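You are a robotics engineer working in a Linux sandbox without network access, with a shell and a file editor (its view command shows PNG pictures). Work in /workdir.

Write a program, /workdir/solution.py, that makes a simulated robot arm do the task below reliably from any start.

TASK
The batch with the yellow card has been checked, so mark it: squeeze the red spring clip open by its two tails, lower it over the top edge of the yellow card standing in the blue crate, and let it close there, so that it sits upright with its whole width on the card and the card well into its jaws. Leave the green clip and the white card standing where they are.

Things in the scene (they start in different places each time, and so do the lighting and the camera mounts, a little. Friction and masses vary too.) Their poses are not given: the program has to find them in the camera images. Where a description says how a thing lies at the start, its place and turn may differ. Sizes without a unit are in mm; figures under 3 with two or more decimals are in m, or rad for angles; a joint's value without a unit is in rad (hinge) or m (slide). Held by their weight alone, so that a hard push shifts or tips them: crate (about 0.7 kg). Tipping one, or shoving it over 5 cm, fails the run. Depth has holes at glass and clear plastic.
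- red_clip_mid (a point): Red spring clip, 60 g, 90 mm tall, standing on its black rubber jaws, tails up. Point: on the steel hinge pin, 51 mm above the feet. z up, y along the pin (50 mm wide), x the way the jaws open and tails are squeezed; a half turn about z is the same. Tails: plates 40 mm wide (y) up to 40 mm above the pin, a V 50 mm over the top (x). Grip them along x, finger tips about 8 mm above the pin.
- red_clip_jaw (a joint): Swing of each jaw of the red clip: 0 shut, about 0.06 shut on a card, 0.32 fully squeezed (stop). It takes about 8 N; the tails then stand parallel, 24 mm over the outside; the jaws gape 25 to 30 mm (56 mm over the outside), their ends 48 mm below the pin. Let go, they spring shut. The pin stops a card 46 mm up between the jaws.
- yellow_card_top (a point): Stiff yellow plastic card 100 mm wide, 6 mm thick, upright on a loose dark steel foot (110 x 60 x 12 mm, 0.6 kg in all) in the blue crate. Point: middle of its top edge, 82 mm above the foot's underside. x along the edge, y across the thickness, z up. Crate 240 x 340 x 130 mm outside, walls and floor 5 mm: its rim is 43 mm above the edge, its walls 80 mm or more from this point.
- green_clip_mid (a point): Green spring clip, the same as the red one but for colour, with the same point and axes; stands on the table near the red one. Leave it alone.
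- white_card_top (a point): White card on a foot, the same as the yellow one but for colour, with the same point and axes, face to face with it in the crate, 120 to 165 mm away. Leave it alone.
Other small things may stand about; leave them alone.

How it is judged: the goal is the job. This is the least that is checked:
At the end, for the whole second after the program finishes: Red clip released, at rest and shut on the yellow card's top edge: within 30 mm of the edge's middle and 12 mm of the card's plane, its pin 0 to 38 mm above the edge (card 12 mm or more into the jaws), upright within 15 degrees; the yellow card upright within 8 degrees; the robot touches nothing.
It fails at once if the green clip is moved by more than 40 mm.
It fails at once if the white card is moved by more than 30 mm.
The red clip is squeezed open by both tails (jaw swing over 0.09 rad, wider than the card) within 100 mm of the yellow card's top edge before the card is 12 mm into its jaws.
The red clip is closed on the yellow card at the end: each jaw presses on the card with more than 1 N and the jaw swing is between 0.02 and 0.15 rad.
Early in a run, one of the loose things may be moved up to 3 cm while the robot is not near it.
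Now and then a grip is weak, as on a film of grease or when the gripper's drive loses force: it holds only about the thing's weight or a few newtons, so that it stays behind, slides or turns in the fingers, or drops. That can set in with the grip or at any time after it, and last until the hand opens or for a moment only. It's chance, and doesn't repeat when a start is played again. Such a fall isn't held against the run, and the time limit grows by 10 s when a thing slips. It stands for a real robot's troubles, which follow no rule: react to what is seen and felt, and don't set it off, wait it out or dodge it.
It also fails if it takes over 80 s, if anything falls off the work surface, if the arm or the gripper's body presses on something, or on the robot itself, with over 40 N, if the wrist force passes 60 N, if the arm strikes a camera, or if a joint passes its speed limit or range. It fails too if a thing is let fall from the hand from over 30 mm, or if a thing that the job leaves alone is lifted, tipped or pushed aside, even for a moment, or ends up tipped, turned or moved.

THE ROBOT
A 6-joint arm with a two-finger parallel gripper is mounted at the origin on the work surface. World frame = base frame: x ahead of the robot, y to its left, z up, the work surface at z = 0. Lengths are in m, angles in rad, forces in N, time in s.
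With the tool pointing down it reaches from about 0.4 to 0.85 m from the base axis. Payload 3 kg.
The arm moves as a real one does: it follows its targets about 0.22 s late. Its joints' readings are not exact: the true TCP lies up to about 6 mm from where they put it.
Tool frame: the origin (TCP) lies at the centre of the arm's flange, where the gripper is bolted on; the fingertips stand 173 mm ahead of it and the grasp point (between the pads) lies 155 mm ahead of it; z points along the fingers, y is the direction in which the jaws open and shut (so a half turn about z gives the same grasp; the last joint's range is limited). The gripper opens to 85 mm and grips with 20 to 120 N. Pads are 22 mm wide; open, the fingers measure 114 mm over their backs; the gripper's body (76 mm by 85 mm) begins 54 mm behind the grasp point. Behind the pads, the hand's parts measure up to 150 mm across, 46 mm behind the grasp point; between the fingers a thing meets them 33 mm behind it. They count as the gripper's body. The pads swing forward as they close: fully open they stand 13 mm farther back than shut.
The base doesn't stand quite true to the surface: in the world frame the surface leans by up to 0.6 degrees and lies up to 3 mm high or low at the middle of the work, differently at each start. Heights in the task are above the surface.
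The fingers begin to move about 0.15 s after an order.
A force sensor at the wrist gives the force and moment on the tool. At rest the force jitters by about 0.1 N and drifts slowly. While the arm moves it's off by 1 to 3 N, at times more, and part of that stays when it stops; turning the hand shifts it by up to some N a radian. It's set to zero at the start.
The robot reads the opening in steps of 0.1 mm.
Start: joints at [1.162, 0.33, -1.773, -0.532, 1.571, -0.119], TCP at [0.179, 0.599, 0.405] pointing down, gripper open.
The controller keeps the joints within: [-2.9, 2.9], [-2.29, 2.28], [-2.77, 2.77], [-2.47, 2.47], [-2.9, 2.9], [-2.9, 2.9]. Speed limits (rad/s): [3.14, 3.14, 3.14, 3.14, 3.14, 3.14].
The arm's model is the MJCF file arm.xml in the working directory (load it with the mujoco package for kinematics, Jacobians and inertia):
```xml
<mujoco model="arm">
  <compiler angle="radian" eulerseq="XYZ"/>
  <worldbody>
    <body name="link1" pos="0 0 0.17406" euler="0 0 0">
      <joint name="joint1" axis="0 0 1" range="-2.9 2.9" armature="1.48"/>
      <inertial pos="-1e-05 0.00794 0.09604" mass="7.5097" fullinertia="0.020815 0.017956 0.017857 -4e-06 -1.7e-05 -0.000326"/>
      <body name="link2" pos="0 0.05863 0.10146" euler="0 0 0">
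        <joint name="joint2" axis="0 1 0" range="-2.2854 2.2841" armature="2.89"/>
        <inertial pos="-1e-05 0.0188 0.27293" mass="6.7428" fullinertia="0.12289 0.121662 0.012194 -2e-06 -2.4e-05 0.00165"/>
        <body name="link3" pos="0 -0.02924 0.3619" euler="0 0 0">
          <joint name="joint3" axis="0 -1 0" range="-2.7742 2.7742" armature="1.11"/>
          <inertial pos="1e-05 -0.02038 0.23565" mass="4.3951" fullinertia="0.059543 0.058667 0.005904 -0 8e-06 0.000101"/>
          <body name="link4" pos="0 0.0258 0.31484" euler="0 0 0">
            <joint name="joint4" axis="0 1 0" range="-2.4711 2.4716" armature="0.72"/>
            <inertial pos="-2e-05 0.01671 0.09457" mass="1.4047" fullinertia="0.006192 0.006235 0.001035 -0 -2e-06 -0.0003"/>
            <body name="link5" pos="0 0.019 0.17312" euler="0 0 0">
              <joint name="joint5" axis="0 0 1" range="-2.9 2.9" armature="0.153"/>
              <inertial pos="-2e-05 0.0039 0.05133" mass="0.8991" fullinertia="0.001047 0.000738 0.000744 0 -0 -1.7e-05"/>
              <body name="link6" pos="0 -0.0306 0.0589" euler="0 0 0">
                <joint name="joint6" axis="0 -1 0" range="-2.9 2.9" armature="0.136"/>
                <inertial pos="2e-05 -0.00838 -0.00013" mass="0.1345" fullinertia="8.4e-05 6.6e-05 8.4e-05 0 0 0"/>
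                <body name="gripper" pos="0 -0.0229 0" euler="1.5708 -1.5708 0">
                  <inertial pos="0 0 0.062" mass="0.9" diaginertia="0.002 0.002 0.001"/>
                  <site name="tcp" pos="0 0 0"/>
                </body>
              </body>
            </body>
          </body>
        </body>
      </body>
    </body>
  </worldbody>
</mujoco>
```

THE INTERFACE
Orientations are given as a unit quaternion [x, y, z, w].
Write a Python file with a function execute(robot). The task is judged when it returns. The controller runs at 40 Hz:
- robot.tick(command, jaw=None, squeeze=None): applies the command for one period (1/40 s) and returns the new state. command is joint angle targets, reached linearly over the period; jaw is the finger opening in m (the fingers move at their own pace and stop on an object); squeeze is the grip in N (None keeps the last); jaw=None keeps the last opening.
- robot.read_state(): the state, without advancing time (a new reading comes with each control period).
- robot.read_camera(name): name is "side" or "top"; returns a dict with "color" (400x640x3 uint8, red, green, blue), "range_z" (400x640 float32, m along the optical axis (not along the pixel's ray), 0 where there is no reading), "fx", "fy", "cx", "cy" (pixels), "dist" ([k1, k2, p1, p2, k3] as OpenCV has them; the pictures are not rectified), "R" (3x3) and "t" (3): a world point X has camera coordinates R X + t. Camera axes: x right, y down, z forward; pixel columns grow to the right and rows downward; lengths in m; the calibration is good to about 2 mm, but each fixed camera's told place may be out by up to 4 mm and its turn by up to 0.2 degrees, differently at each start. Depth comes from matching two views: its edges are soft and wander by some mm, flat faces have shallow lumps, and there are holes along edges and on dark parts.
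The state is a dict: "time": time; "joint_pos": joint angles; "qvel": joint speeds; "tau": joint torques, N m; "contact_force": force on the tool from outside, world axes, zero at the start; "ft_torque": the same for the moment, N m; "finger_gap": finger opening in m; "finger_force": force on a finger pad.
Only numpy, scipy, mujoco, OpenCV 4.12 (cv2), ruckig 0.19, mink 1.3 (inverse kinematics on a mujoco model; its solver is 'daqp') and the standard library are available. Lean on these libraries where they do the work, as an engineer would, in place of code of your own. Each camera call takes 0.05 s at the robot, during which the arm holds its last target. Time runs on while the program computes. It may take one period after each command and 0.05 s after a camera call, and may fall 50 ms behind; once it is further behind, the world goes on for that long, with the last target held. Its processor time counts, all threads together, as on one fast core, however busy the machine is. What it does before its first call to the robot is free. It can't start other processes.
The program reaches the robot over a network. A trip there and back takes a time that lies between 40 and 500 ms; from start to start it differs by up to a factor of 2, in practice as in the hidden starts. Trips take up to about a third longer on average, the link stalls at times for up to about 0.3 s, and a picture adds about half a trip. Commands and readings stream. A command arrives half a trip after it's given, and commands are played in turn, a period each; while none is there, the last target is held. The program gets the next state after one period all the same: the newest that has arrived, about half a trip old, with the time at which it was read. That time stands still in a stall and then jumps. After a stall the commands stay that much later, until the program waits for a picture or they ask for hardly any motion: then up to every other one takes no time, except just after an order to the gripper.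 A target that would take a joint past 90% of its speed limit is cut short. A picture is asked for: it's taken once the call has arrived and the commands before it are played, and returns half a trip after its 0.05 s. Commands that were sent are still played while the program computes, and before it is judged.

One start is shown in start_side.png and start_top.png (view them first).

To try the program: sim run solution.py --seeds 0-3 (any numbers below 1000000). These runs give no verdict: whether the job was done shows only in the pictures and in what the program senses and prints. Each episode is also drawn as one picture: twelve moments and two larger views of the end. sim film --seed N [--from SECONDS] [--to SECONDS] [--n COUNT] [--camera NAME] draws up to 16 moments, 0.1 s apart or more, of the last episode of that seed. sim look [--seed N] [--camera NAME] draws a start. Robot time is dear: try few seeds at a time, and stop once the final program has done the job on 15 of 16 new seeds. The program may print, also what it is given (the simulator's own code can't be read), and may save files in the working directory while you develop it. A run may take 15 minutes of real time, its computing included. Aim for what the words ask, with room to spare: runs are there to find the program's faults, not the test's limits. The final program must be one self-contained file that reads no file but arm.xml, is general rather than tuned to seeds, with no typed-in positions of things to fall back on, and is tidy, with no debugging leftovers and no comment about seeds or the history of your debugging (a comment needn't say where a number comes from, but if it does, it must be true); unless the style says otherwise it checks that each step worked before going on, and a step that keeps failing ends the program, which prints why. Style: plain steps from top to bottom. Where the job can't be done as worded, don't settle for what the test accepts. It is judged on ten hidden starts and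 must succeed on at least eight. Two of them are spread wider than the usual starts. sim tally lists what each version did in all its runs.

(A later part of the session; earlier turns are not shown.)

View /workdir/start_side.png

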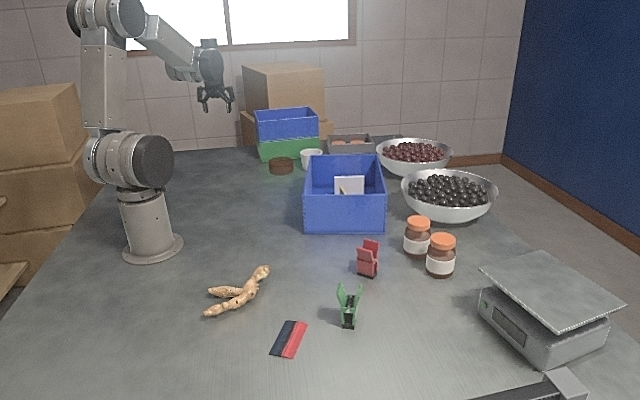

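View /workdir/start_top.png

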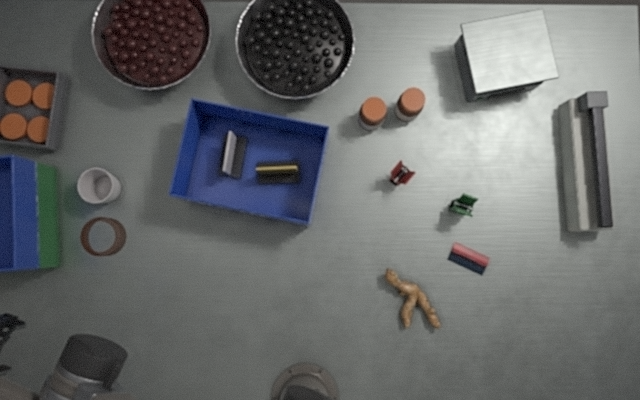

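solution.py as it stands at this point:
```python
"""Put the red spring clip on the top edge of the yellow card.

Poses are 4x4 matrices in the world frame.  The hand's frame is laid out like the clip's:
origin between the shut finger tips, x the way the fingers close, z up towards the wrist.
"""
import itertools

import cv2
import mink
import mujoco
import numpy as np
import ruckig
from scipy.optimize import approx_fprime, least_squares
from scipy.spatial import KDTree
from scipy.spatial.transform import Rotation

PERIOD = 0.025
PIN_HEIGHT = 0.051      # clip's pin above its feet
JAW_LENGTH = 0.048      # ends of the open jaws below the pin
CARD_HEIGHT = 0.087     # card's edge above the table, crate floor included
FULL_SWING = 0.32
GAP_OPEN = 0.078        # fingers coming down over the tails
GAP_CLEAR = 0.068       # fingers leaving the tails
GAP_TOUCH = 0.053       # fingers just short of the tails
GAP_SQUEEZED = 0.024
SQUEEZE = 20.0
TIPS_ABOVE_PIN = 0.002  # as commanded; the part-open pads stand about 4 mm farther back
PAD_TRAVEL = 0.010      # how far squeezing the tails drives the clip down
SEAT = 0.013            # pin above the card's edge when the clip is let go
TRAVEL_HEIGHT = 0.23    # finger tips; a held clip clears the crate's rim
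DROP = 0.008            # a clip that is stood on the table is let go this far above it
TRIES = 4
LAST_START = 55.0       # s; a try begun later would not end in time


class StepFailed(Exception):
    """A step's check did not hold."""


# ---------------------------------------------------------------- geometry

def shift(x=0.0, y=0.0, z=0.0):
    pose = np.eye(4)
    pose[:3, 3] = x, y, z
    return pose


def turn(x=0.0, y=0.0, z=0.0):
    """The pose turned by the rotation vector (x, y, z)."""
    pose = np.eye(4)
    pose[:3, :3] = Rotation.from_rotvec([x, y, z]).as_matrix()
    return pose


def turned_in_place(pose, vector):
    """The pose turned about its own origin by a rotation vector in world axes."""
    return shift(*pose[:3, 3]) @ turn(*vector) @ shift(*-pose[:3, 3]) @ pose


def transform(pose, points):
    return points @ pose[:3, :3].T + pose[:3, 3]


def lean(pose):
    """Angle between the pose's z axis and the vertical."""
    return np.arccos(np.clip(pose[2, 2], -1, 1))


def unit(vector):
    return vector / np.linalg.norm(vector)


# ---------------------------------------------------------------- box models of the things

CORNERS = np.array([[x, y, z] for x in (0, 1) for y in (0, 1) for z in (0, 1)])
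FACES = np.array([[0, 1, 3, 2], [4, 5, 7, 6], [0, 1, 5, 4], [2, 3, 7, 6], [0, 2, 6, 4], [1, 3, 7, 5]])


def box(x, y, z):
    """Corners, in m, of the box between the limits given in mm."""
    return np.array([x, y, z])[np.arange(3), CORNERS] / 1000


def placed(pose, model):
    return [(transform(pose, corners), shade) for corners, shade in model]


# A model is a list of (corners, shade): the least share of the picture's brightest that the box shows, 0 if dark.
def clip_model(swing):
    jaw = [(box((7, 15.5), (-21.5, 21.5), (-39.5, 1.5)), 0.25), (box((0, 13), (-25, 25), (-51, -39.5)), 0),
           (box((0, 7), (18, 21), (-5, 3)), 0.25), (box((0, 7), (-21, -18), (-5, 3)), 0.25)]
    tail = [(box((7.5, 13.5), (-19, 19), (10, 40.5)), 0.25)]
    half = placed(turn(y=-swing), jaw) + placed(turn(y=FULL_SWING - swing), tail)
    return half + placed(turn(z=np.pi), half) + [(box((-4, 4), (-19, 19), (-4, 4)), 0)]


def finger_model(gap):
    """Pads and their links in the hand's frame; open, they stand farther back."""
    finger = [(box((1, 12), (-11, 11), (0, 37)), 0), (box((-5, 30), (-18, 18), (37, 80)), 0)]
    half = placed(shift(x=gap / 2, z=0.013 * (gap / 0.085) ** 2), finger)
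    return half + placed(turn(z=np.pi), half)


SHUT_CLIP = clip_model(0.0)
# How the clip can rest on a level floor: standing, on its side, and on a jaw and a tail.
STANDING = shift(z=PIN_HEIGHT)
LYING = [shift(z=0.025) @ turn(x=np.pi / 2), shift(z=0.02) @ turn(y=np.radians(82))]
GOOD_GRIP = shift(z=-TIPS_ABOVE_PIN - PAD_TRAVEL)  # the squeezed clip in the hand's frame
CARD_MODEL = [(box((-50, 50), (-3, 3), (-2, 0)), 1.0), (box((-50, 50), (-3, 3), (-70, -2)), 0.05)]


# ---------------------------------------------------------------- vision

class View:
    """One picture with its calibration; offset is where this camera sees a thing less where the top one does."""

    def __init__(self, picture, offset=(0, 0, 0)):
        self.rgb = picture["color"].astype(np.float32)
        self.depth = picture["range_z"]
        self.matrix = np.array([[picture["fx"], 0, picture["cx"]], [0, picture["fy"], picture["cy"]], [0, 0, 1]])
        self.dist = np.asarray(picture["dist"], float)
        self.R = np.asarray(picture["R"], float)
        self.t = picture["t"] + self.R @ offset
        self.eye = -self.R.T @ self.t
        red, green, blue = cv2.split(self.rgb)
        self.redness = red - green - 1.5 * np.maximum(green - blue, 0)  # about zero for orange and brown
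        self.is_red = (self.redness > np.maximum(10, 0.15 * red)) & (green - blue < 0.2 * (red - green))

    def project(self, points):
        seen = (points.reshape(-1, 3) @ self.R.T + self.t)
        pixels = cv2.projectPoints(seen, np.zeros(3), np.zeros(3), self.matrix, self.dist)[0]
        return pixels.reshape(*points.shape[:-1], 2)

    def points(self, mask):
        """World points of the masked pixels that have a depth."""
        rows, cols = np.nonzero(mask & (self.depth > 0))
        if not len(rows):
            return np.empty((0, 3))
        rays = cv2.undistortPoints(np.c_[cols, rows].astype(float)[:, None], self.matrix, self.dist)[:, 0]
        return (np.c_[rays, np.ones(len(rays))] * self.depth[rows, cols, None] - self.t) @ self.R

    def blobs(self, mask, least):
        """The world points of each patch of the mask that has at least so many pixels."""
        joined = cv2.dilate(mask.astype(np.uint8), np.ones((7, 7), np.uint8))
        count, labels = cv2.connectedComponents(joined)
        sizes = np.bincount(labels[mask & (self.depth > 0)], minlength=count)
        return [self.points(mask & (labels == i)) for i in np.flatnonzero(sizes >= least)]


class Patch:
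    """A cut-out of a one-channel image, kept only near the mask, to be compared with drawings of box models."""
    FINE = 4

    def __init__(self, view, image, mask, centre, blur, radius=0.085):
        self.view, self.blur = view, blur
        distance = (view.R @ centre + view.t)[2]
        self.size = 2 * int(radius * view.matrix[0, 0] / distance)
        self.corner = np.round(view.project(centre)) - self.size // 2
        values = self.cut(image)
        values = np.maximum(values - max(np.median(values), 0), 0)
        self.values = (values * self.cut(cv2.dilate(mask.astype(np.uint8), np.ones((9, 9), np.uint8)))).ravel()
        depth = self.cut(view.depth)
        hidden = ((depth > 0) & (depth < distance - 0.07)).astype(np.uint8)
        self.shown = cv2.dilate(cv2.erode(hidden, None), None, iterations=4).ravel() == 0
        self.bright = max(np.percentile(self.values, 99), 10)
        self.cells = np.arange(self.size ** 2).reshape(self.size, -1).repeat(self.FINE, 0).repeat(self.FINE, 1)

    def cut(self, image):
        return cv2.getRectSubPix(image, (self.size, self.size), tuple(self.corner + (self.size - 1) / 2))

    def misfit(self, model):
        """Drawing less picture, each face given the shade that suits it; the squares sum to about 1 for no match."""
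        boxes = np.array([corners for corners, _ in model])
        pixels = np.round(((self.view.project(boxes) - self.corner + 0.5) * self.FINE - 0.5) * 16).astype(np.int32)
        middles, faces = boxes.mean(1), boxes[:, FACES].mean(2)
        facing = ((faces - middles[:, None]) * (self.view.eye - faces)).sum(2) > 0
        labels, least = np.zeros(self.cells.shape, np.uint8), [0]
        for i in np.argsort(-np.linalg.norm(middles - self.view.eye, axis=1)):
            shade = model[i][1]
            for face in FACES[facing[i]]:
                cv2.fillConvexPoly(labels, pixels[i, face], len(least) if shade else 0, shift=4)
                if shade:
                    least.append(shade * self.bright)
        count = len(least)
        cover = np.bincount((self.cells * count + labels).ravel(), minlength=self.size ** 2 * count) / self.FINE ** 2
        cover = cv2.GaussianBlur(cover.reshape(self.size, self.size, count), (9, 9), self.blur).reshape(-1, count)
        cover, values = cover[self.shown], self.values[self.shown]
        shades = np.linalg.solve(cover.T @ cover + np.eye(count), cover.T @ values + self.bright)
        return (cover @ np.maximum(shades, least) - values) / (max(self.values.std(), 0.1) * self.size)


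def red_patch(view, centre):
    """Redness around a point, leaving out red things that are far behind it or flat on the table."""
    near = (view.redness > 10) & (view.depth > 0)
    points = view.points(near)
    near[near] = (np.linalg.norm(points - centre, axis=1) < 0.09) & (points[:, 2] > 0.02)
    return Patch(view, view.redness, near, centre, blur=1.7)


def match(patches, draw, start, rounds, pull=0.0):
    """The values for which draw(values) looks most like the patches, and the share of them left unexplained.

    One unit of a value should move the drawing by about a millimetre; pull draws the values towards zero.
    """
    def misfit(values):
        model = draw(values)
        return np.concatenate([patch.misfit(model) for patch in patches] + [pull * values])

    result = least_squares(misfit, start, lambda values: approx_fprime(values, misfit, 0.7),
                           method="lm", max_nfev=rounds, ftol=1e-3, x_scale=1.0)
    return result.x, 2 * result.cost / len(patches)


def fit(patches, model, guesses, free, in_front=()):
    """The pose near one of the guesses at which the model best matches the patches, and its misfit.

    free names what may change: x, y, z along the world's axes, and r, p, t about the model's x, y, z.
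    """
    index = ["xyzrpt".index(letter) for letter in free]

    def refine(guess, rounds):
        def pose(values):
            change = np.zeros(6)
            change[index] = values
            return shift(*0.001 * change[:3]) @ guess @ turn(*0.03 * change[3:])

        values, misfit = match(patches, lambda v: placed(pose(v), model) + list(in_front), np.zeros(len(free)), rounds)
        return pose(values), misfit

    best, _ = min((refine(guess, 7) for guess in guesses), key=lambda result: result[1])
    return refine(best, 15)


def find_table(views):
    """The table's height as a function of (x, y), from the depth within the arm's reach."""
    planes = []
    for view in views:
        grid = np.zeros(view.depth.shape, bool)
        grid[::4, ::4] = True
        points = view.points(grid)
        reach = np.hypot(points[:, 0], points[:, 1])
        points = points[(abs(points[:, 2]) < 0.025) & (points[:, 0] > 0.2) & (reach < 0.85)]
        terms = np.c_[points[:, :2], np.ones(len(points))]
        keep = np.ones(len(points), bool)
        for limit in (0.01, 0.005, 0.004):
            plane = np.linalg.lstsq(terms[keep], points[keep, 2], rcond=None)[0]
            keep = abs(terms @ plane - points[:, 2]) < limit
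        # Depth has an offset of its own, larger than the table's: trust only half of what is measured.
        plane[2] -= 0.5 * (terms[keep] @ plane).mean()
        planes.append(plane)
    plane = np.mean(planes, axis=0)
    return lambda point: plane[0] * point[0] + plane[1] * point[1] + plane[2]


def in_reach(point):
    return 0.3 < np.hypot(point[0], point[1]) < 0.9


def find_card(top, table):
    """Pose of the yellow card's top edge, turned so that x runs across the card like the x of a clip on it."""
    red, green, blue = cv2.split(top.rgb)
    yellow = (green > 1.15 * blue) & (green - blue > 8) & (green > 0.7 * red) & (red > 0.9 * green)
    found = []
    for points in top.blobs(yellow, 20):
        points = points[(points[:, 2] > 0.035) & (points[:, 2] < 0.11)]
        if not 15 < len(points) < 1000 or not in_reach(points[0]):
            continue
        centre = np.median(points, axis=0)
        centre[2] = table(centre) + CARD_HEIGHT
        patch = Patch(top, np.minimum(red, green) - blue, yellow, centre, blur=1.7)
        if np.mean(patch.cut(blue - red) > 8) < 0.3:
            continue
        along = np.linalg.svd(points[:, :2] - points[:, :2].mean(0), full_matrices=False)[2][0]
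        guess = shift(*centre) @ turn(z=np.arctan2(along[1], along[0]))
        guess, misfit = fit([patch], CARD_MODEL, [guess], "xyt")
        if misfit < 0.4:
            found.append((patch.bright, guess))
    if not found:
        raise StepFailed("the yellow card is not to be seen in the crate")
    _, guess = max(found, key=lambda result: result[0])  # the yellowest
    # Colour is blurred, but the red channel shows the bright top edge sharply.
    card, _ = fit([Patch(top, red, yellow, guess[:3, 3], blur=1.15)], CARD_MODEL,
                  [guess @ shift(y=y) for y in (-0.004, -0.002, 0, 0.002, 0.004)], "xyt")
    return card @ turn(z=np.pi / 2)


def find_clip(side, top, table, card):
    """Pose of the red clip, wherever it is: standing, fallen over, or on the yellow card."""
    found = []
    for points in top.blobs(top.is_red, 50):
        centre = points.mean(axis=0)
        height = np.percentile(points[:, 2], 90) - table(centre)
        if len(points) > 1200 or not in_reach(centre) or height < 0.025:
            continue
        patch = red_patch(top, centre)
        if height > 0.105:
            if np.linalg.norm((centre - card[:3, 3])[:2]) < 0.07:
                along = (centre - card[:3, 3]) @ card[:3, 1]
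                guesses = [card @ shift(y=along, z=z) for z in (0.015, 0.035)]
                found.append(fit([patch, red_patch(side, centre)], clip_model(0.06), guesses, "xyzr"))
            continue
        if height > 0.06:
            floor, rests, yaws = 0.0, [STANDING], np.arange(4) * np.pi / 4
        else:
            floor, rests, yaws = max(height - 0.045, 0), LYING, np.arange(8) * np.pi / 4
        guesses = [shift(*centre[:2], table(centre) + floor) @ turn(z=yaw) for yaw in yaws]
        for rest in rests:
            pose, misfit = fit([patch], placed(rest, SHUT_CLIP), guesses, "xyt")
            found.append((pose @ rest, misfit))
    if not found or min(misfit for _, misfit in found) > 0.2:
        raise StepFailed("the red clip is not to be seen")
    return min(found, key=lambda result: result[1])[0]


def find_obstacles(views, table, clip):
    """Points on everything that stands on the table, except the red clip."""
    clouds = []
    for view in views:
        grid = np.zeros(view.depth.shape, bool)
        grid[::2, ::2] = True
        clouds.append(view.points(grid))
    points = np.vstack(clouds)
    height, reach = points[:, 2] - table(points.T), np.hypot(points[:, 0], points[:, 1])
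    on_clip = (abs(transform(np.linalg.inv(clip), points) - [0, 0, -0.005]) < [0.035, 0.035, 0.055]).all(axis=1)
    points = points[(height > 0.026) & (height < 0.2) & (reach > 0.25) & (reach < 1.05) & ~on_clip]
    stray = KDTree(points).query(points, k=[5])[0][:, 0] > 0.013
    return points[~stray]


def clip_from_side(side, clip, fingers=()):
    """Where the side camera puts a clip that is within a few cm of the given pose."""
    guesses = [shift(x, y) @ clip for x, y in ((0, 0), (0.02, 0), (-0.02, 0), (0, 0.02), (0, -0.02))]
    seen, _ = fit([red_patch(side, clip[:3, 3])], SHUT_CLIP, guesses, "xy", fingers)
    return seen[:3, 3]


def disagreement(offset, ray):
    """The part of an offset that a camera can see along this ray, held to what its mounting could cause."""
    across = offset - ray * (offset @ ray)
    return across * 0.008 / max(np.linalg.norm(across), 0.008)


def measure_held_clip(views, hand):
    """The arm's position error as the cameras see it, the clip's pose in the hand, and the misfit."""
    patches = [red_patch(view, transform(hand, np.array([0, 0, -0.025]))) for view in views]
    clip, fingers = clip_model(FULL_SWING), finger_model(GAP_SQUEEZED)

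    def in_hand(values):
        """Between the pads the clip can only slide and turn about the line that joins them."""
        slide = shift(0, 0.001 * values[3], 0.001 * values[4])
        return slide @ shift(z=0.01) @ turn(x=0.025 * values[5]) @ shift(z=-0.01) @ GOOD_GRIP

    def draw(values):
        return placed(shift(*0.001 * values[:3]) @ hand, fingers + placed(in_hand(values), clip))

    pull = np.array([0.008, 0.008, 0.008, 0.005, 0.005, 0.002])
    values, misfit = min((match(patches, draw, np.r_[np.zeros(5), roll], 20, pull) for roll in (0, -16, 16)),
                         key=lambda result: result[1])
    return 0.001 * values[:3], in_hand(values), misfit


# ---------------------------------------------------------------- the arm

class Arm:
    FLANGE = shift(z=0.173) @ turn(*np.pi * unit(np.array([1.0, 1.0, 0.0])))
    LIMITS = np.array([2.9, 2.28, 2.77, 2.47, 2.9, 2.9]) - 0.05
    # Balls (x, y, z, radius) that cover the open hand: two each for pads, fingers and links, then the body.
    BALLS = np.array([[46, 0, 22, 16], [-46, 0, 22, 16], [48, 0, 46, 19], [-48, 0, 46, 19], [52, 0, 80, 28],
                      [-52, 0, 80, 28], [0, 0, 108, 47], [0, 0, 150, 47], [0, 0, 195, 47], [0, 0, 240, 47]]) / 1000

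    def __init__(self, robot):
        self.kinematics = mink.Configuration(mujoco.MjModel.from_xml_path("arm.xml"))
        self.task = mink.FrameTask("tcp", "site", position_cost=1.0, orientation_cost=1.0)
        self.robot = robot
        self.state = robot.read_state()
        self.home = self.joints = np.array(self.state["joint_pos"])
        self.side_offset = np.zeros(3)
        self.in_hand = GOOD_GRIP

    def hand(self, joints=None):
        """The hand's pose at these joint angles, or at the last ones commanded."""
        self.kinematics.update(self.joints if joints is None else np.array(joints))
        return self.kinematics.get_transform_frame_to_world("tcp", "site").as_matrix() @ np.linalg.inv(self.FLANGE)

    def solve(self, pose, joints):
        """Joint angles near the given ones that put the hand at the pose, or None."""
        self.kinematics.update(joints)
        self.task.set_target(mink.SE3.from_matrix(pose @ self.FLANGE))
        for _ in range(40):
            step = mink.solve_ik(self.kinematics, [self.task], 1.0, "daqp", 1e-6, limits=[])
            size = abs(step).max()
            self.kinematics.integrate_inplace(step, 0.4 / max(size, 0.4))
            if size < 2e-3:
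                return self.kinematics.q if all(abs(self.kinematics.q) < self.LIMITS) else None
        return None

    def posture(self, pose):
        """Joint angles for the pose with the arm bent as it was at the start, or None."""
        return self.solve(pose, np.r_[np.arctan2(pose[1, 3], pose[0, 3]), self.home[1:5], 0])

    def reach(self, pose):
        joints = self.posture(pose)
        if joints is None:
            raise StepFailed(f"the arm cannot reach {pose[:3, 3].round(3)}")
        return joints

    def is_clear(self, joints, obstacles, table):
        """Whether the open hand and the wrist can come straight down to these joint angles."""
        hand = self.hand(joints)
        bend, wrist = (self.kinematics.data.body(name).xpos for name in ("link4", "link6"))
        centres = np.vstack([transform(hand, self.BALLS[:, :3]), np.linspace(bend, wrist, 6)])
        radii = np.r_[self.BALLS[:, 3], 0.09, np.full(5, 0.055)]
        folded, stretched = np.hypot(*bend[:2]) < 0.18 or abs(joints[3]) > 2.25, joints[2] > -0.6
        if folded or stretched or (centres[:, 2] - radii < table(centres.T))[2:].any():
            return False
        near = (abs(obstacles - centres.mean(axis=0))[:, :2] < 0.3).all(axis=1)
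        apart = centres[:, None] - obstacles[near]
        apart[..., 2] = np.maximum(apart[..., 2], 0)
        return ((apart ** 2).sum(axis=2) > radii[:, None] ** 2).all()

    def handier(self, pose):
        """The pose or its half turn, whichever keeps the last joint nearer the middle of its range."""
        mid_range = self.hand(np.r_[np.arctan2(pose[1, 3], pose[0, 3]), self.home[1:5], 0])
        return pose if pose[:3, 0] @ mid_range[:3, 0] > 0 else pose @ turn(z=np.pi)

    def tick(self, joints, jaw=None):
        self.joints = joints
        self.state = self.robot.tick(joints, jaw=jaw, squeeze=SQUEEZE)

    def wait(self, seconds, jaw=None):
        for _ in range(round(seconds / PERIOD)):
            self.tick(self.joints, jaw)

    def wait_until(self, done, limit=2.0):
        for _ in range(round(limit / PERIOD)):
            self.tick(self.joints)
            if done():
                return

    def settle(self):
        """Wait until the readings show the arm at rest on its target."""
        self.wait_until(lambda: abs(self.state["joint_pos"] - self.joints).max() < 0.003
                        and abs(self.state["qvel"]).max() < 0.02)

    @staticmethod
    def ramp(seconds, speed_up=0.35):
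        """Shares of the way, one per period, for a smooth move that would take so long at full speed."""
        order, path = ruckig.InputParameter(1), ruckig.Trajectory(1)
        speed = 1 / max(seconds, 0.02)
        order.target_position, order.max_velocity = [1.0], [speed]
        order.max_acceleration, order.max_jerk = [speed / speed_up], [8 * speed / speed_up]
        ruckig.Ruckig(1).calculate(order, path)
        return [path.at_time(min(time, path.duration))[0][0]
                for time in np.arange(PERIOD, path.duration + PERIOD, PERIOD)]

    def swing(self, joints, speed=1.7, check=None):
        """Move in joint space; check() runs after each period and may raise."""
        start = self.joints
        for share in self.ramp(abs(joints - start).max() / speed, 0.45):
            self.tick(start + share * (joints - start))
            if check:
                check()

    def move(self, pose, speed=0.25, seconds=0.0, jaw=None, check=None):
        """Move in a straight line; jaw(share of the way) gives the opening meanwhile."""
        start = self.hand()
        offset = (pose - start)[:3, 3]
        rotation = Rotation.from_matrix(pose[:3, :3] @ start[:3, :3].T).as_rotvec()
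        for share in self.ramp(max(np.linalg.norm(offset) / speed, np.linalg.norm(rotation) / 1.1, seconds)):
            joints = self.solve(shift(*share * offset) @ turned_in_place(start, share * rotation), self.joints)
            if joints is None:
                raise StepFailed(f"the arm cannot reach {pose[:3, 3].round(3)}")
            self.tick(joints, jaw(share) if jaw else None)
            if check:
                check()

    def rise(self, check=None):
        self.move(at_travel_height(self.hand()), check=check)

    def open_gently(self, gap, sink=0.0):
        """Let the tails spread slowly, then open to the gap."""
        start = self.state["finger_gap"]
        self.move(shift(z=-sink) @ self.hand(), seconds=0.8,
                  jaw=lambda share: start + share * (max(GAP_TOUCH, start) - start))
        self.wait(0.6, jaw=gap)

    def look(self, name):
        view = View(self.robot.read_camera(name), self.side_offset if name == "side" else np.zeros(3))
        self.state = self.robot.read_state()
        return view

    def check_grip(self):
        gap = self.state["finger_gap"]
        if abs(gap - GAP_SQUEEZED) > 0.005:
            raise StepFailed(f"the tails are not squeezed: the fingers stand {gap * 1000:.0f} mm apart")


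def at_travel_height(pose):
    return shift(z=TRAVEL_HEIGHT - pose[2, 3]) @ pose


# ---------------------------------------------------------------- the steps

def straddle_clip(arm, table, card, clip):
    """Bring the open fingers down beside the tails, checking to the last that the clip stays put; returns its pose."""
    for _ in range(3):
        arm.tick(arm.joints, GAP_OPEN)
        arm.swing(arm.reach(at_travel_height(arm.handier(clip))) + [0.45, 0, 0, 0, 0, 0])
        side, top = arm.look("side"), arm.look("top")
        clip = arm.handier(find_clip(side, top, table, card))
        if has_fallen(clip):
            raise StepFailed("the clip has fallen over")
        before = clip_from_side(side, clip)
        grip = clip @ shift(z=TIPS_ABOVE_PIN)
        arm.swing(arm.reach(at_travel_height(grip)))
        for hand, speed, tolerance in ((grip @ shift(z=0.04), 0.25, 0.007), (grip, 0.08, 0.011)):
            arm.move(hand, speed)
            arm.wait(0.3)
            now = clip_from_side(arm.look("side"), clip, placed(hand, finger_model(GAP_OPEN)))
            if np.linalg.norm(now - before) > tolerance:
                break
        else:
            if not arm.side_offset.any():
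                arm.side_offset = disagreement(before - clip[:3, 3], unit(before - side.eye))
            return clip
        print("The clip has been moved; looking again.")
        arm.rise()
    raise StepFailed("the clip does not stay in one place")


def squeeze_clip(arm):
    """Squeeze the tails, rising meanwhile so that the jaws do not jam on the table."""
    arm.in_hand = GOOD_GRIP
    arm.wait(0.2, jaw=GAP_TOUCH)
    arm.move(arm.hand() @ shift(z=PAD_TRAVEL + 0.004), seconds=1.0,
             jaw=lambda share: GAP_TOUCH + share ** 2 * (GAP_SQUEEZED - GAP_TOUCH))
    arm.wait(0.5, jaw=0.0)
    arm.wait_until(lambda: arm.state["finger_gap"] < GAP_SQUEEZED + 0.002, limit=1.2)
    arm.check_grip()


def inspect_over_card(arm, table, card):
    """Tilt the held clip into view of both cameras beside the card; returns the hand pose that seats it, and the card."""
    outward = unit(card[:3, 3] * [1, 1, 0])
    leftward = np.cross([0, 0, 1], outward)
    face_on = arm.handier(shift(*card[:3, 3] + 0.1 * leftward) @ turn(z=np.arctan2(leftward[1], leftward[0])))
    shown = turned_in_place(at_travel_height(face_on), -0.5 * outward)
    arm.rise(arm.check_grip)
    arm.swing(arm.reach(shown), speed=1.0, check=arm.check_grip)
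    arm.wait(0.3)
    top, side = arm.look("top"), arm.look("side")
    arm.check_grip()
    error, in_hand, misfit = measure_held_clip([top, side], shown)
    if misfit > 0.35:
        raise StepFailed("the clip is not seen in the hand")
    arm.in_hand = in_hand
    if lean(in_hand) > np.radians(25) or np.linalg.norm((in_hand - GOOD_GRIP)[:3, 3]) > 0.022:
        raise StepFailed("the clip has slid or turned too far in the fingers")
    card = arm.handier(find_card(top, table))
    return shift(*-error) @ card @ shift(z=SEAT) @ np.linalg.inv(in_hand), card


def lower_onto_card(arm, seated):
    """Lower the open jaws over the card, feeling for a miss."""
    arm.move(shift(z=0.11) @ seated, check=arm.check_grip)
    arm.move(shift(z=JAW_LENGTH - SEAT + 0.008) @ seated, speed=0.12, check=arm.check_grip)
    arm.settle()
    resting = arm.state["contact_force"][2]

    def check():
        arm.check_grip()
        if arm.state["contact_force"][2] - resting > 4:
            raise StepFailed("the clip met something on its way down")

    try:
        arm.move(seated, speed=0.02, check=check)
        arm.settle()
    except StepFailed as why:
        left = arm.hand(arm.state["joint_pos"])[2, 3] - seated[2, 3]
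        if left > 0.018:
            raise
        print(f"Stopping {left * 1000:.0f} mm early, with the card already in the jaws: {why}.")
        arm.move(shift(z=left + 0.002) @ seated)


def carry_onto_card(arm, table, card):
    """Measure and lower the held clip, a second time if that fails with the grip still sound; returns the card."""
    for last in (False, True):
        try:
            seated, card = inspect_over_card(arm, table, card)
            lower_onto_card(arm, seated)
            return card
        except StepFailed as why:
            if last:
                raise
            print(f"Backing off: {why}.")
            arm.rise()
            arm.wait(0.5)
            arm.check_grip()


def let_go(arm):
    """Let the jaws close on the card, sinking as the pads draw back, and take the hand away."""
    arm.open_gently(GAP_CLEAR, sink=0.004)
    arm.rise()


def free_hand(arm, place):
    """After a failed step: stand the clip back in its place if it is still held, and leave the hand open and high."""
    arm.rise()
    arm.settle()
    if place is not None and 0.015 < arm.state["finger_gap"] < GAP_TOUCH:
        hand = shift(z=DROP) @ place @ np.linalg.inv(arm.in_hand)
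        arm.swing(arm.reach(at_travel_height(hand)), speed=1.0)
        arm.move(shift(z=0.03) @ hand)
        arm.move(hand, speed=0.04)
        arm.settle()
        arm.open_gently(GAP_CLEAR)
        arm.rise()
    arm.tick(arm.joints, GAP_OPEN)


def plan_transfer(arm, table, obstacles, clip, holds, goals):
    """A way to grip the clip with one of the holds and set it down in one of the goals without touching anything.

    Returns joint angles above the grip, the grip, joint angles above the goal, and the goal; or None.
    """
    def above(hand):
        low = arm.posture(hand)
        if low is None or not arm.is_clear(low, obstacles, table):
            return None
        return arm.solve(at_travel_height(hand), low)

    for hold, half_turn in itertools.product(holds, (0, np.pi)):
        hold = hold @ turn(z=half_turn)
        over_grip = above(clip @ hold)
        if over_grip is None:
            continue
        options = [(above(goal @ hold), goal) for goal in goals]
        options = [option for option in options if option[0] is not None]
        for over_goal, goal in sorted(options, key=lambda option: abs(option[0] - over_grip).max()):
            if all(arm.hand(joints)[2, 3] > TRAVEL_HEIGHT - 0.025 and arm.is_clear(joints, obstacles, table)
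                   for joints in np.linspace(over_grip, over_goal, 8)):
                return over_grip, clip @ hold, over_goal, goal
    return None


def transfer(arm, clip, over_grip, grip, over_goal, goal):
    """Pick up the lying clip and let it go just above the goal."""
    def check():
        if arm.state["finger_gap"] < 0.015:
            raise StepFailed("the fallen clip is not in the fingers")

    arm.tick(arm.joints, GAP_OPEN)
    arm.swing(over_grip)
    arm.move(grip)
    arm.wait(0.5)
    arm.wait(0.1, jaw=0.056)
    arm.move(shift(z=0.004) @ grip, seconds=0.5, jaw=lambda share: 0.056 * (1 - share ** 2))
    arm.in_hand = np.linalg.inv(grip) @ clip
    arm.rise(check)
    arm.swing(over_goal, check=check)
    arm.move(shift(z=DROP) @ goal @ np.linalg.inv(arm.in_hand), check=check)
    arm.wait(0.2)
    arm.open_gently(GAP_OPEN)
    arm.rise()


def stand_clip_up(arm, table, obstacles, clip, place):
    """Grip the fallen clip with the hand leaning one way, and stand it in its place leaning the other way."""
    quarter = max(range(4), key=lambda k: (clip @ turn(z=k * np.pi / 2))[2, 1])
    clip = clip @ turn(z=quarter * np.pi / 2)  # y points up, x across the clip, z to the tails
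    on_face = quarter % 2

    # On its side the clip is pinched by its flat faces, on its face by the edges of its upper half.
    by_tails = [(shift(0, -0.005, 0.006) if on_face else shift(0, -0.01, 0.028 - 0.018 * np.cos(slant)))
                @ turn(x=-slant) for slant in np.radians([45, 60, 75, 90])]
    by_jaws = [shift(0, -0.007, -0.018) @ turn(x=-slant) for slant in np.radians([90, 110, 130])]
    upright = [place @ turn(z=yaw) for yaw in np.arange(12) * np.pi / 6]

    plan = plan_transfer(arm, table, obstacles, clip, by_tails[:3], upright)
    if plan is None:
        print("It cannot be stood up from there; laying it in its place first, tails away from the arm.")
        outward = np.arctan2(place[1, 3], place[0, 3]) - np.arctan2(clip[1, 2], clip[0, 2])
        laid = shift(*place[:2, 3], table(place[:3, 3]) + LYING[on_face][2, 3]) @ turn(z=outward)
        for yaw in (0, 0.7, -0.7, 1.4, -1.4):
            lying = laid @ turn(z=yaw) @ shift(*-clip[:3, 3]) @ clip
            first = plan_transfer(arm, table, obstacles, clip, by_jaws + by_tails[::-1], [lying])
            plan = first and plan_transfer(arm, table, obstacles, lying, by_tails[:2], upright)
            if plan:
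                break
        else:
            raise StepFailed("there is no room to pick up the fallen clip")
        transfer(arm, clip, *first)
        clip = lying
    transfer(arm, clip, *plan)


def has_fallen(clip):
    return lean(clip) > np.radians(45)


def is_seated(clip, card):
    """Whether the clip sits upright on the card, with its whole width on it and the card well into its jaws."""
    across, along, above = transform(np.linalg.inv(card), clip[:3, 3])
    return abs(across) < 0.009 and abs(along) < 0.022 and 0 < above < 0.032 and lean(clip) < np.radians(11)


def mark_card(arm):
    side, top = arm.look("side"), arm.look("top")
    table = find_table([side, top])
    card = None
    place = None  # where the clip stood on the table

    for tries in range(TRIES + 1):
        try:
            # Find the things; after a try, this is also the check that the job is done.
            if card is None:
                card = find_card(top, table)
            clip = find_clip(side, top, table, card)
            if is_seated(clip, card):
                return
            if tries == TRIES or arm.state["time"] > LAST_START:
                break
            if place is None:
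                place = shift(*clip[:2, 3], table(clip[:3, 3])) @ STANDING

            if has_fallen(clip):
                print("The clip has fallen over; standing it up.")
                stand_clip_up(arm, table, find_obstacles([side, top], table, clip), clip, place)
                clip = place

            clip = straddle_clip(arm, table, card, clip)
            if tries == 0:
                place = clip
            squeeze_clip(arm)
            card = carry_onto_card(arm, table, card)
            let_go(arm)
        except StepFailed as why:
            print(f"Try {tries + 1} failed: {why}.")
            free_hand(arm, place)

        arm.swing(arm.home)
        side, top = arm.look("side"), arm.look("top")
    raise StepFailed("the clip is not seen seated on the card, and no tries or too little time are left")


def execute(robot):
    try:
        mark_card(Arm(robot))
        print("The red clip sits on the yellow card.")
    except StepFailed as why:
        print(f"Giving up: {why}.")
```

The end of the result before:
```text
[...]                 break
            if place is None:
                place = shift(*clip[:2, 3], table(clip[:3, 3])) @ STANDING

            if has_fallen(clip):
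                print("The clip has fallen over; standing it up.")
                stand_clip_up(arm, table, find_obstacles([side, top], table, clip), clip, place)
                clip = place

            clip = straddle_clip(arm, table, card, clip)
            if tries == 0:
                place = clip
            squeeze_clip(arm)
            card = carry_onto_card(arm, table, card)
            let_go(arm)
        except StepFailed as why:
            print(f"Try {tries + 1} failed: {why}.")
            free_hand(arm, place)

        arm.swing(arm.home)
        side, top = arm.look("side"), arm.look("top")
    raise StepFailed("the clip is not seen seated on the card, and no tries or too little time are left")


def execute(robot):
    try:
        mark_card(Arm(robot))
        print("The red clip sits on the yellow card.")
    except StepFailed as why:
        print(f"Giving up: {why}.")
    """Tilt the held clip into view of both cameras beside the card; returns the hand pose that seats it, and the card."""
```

```bash
cd /workdir; python - <<'E'
s=open('solution.py').read()
def rep(a,b):
    global s
    assert a in s,a; s=s.replace(a,b)
rep("Tilt the held clip into view of both cameras beside the card; returns the hand pose that seats it, and the card.","Show the held clip to both cameras beside the card; returns the hand pose that seats it, and the card.")
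rep("# A model is a list of (corners, shade): the least share of the picture's brightest that the box shows, 0 if dark.\n","")
rep("box models of the things\n","box models of the things\n# A model is a list of (corners, shade): the least share of the picture's brightest that the box shows, 0 if dark.\n")
rep("Move in a straight line; jaw(share of the way) gives the opening meanwhile.","Move in a straight line, taking at least so many seconds; jaw(share of the way) gives the opening.")
rep("""        if np.mean(patch.cut(blue - red) > 8) < 0.3:
""","""        if np.mean(patch.cut(blue - red) > 8) < 0.3:  # not in the blue crate
""")
rep("        if height > 0.105:\n","        if height > 0.105:  # taller than it stands on the table\n")
rep("        arm.swing(arm.reach(at_travel_height(arm.handier(clip))) + [0.45","        # Stand aside, so that the top camera sees the clip.\n        arm.swing(arm.reach(at_travel_height(arm.handier(clip))) + [0.45")
rep("seen = (points.reshape(-1, 3) @ self.R.T + self.t)","seen = points.reshape(-1, 3) @ self.R.T + self.t")
rep("""            if is_seated(clip, card):
                return
""","""            if is_seated(clip, card):
                return np.linalg.inv(card) @ clip
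""")
rep("def mark_card(arm):\n",'def mark_card(arm):\n    """Do the job; returns the clip\'s pose on the card as last seen."""\n')
rep("""        mark_card(Arm(robot))
        print("The red clip sits on the yellow card.")
    except StepFailed as why:
        print(f"Giving up: {why}.")
""","""        seat = mark_card(Arm(robot))
    except StepFailed as why:
        print(f"Giving up: {why}.")
        return
    print(f"The red clip sits on the yellow card: {abs(seat[1, 3]) * 1000:.0f} mm off its middle, "
          f"pin {seat[2, 3] * 1000:.0f} mm above its edge, leaning {np.degrees(lean(seat)):.0f} degrees.")
""")
open('solution.py','w').write(s)
E
awk 'length>120' solution.py; sim run solution.py --seeds 100-107 | grep -v printed
```

```text
seed 100: ran (40.08 s, 3.62 s of it while the program computed)
  peaks (forces smoothed over 0.04 s; joint_speed as a share of its limit): {'wrist_N': 2.76, 'joint_speed': 0.54}
    The clip has been moved; looking again.
    The red clip sits on the yellow card: 2 mm off its middle, pin 21 mm above its edge, leaning 0 degrees.
seed 101: ran (37.17 s, 2.79 s of it while the program computed)
  peaks (forces smoothed over 0.04 s; joint_speed as a share of its limit): {'wrist_N': 2.41, 'joint_speed': 0.51}
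    The clip has been moved; looking again.
    The red clip sits on the yellow card: 1 mm off its middle, pin 20 mm above its edge, leaning 1 degrees.
seed 102: ran (33.22 s, 2.35 s of it while the program computed)
  peaks (forces smoothed over 0.04 s; joint_speed as a share of its limit): {'wrist_N': 2.27, 'joint_speed': 0.53}
    The red clip sits on the yellow card: 2 mm off its middle, pin 21 mm above its edge, leaning 3 degrees.
seed 103: ran (31.75 s, 2.62 s of it while the program computed)
  peaks (forces smoothed over 0.04 s; joint_speed as a share of its limit): {'wrist_N': 2.39, 'joint_speed': 0.53}
    The red clip sits on the yellow card: 1 mm off its middle, pin 22 mm above its edge, leaning 2 degrees.
seed 104: ran (37.6 s, 2.77 s of it while the program computed)
  peaks (forces smoothed over 0.04 s; joint_speed as a share of its limit): {'wrist_N': 2.51, 'joint_speed': 0.5}
    The clip has been moved; looking again.
    The red clip sits on the yellow card: 1 mm off its middle, pin 18 mm above its edge, leaning 2 degrees.
seed 105: ran (33.52 s, 2.02 s of it while the program computed)
  peaks (forces smoothed over 0.04 s; joint_speed as a share of its limit): {'wrist_N': 2.62, 'joint_speed': 0.52}
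    The red clip sits on the yellow card: 3 mm off its middle, pin 19 mm above its edge, leaning 1 degrees.
seed 106: ran (36.32 s, 2.85 s of it while the program computed)
  peaks (forces smoothed over 0.04 s; joint_speed as a share of its limit): {'wrist_N': 2.2, 'joint_speed': 0.53}
    The clip has been moved; looking again.
    The red clip sits on the yellow card: 3 mm off its middle, pin 21 mm above its edge, leaning 2 degrees.
seed 107: ran (41.17 s, 2.95 s of it while the program computed)
  peaks (forces smoothed over 0.04 s; joint_speed as a share of its limit): {'wrist_N': 3.75, 'joint_speed': 0.53}
    The clip has been moved; looking again.
    The red clip sits on the yellow card: 3 mm off its middle, pin 20 mm above its edge, leaning 1 degrees.
seed 100 drawn, picture: /workdir/pics/film_49_100.png
seed 101 drawn, picture: /workdir/pics/film_49_101.png
seed 102 drawn, picture: /workdir/pics/film_49_102.png
seed 103 drawn, picture: /workdir/pics/film_49_103.png
seed 104 drawn, picture: /workdir/pics/film_49_104.png
seed 105 drawn, picture: /workdir/pics/film_49_105.png
seed 106 drawn, picture: /workdir/pics/film_49_106.png
seed 107 drawn, picture: /workdir/pics/film_49_107.png
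8 run
```

```bash
cd /workdir; sim run solution.py --seeds 108-115 | grep -v -e printed -e drawn; python - <<'E'
import cv2,glob,numpy as np
t=[]
for n in range(100,116):
    I=cv2.imread(glob.glob(f'pics/film_*_{n}.png')[0])[675:]
    a=cv2.resize(I[90:330,90:470],(380,240));b=cv2.resize(I[150:330,850:1060],(280,240),interpolation=cv2.INTER_CUBIC)
    x=(np.hstack([a,b])*1.25).clip(0,255).astype(np.uint8);cv2.putText(x,str(n),(4,18),0,.6,(0,255,255),2);t.append(x)
for k in(0,1):cv2.imwrite(f'z{k}.png',cv2.resize(np.vstack([np.hstack(t[8*k+i:8*k+i+2]) for i in range(0,8,2)]),None,fx=1.2,fy=1.2))
E
sim tally
```

View /workdir/z0.png

View /workdir/z1.png

```text
seed 108: ran (41.68 s, 2.95 s of it while the program computed)
  peaks (forces smoothed over 0.04 s; joint_speed as a share of its limit): {'wrist_N': 2.31, 'joint_speed': 0.52}
    The clip has been moved; looking again.
    The red clip sits on the yellow card: 1 mm off its middle, pin 24 mm above its edge, leaning 1 degrees.
seed 109: ran (36.44 s, 2.77 s of it while the program computed)
  peaks (forces smoothed over 0.04 s; joint_speed as a share of its limit): {'wrist_N': 2.19, 'joint_speed': 0.52}
    The clip has been moved; looking again.
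    The red clip sits on the yellow card: 4 mm off its middle, pin 19 mm above its edge, leaning 2 degrees.
seed 110: ran (41.43 s, 3.52 s of it while the program computed)
  peaks (forces smoothed over 0.04 s; joint_speed as a share of its limit): {'wrist_N': 2.54, 'joint_speed': 0.54}
    The clip has been moved; looking again.
    The red clip sits on the yellow card: 2 mm off its middle, pin 19 mm above its edge, leaning 0 degrees.
seed 111: ran (38.2 s, 2.62 s of it while the program computed)
  peaks (forces smoothed over 0.04 s; joint_speed as a share of its limit): {'wrist_N': 2.14, 'joint_speed': 0.51}
    The clip has been moved; looking again.
    The red clip sits on the yellow card: 0 mm off its middle, pin 19 mm above its edge, leaning 1 degrees.
seed 112: ran (39.73 s, 2.98 s of it while the program computed)
  peaks (forces smoothed over 0.04 s; joint_speed as a share of its limit): {'wrist_N': 2.46, 'joint_speed': 0.53}
    The clip has been moved; looking again.
    The red clip sits on the yellow card: 1 mm off its middle, pin 18 mm above its edge, leaning 4 degrees.
seed 113: ran (41.03 s, 2.84 s of it while the program computed)
  peaks (forces smoothed over 0.04 s; joint_speed as a share of its limit): {'wrist_N': 2.75, 'joint_speed': 0.53}
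    The clip has been moved; looking again.
    The red clip sits on the yellow card: 0 mm off its middle, pin 23 mm above its edge, leaning 2 degrees.
seed 114: ran (36.61 s, 3.58 s of it while the program computed)
  peaks (forces smoothed over 0.04 s; joint_speed as a share of its limit): {'wrist_N': 2.39, 'joint_speed': 0.53}
    The clip has been moved; looking again.
    The red clip sits on the yellow card: 2 mm off its middle, pin 17 mm above its edge, leaning 3 degrees.
seed 115: ran (41.78 s, 3.54 s of it while the program computed)
  peaks (forces smoothed over 0.04 s; joint_speed as a share of its limit): {'wrist_N': 2.38, 'joint_speed': 0.53}
    The clip has been moved; looking again.
    The red clip sits on the yellow card: 2 mm off its middle, pin 18 mm above its edge, leaning 2 degrees.
8 run
version 1, cap.py: 6 runs, on seeds 0-5; peak wrist force 0 N, highest fall 0 mm, largest shift of a thing to be left alone 0 mm
version 2, exrun.py: 4 runs, on seeds 0-3; peak wrist force 62 N, highest fall 0 mm, largest shift of a thing to be left alone 0 mm
version 3, dev.py: 6 runs, on seeds 0-5; peak wrist force 19 N, highest fall 0 mm, largest shift of a thing to be left alone 0 mm
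version 4, dev.py: 6 runs, on seeds 5-10; peak wrist force 3 N, highest fall 0 mm, largest shift of a thing to be left alone 0 mm
version 5, dev.py: 10 runs, on seeds 11-20; peak wrist force 3 N, highest fall 0 mm, largest shift of a thing to be left alone 0 mm
version 6, dev.py: 2 runs, on seeds 30-31; peak wrist force 2 N, highest fall 102 mm, largest shift of a thing to be left alone 1 mm
version 7, dev.py: 1 runs, on seeds 30; peak wrist force 3 N, highest fall 103 mm, largest shift of a thing to be left alone 2 mm
version 8, dev.py: 2 runs, on seeds 32-33; peak wrist force 2 N, highest fall 126 mm, largest shift of a thing to be left alone 0 mm
version 9, dev.py: 2 runs, on seeds 32-33; peak wrist force 11 N, highest fall 117 mm, largest shift of a thing to be left alone 0 mm
version 10, dev.py: 1 runs, on seeds 34; peak wrist force 3 N, highest fall 3 mm, largest shift of a thing to be left alone 0 mm
version 11, dev.py: 1 runs, on seeds 35; peak wrist force 3 N, highest fall 0 mm, largest shift of a thing to be left alone 0 mm
version 12, solution.py as it stands: 16 runs, on seeds 100-115; peak wrist force 4 N, highest fall 0 mm, largest shift of a thing to be left alone 0 mm
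```

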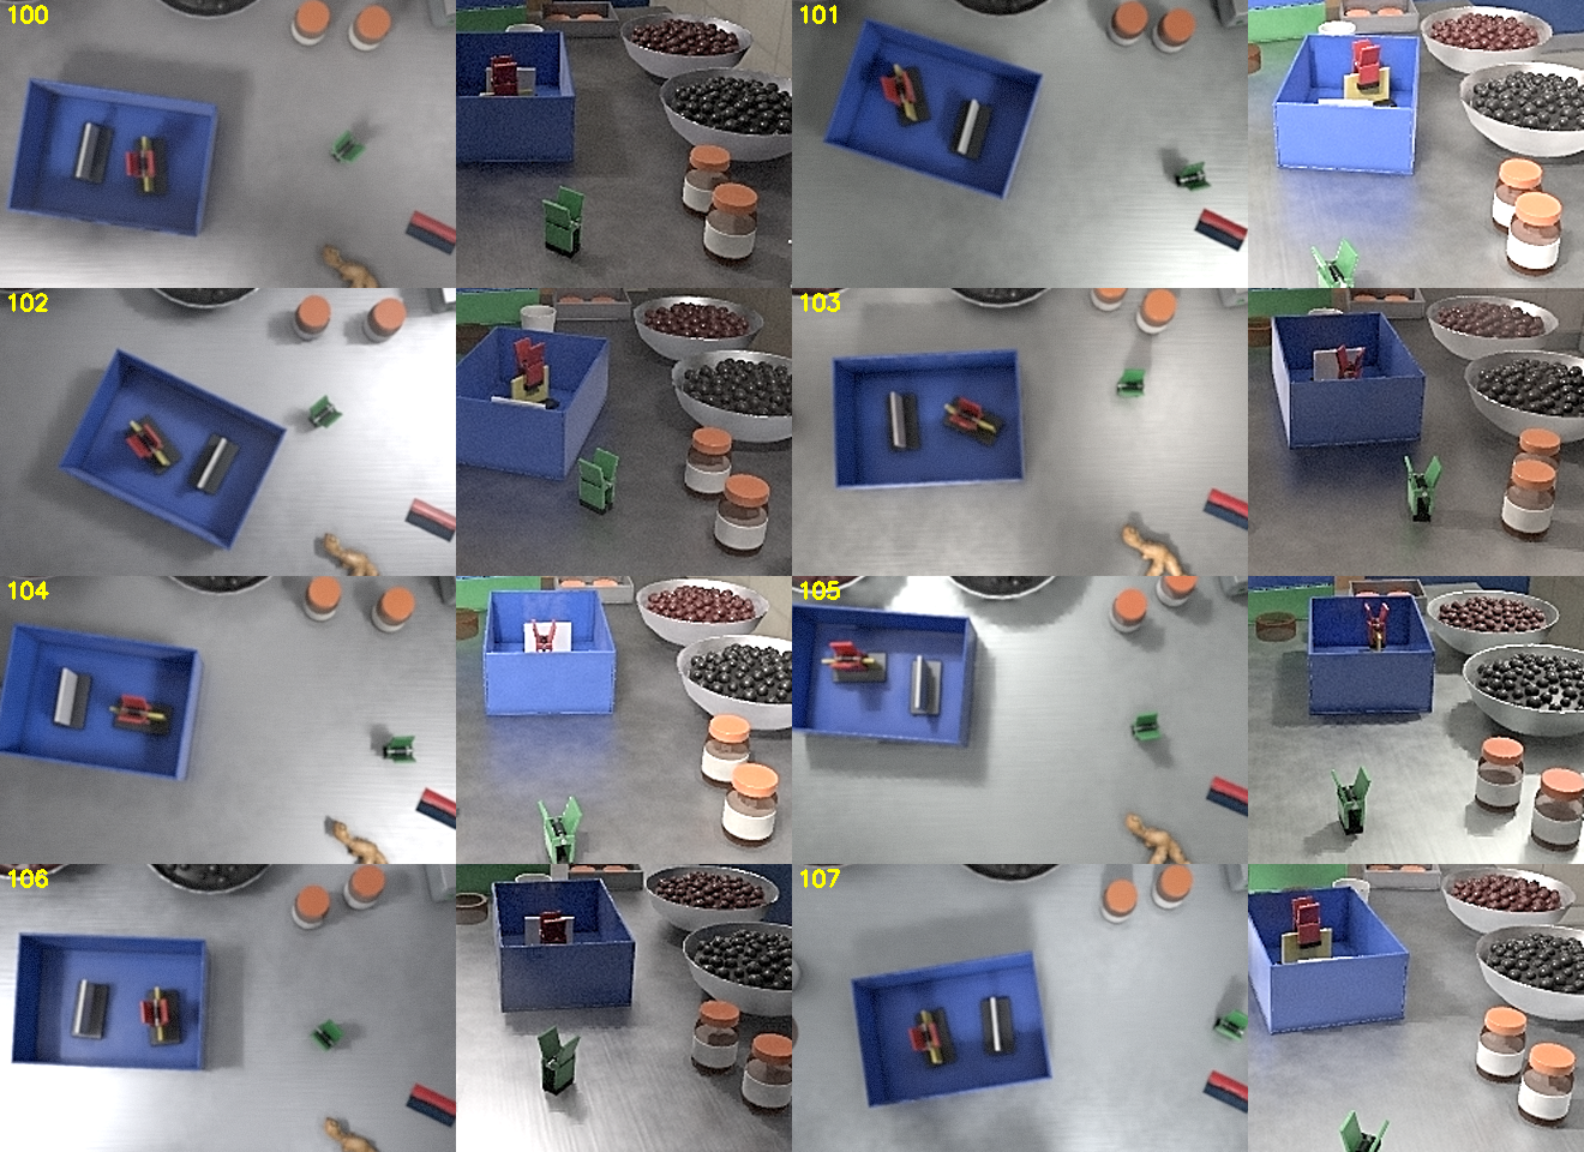

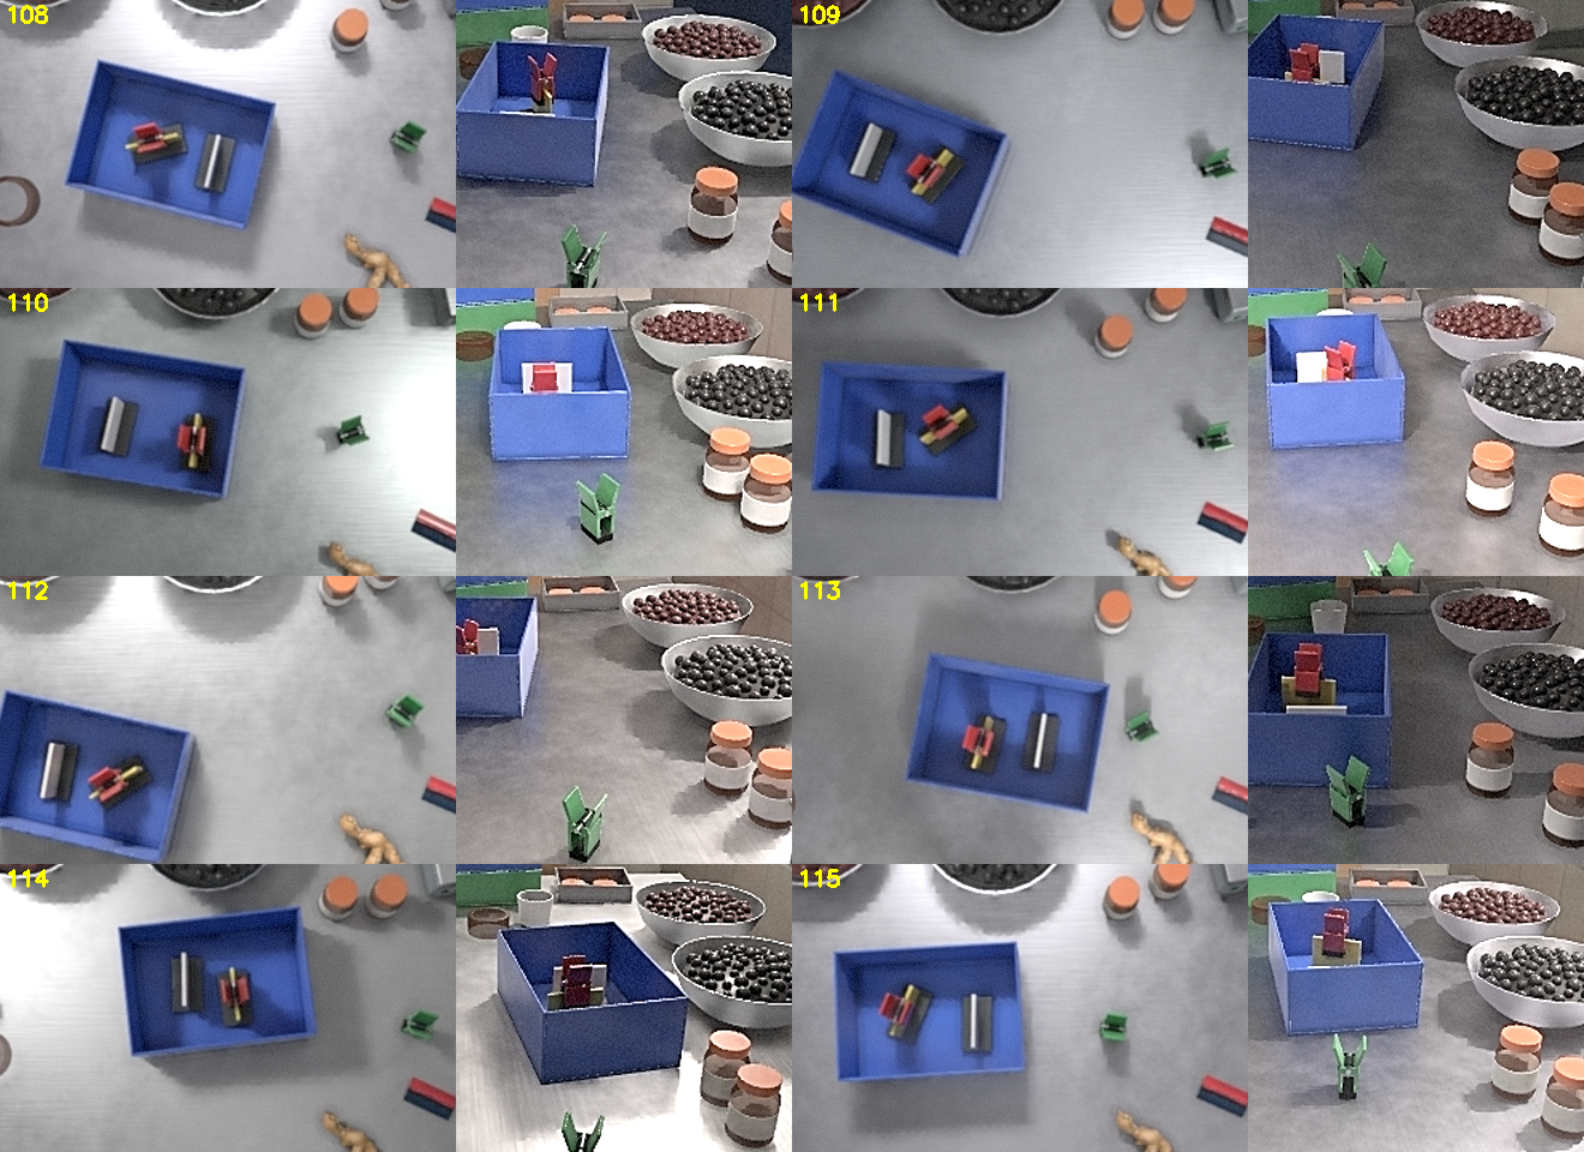

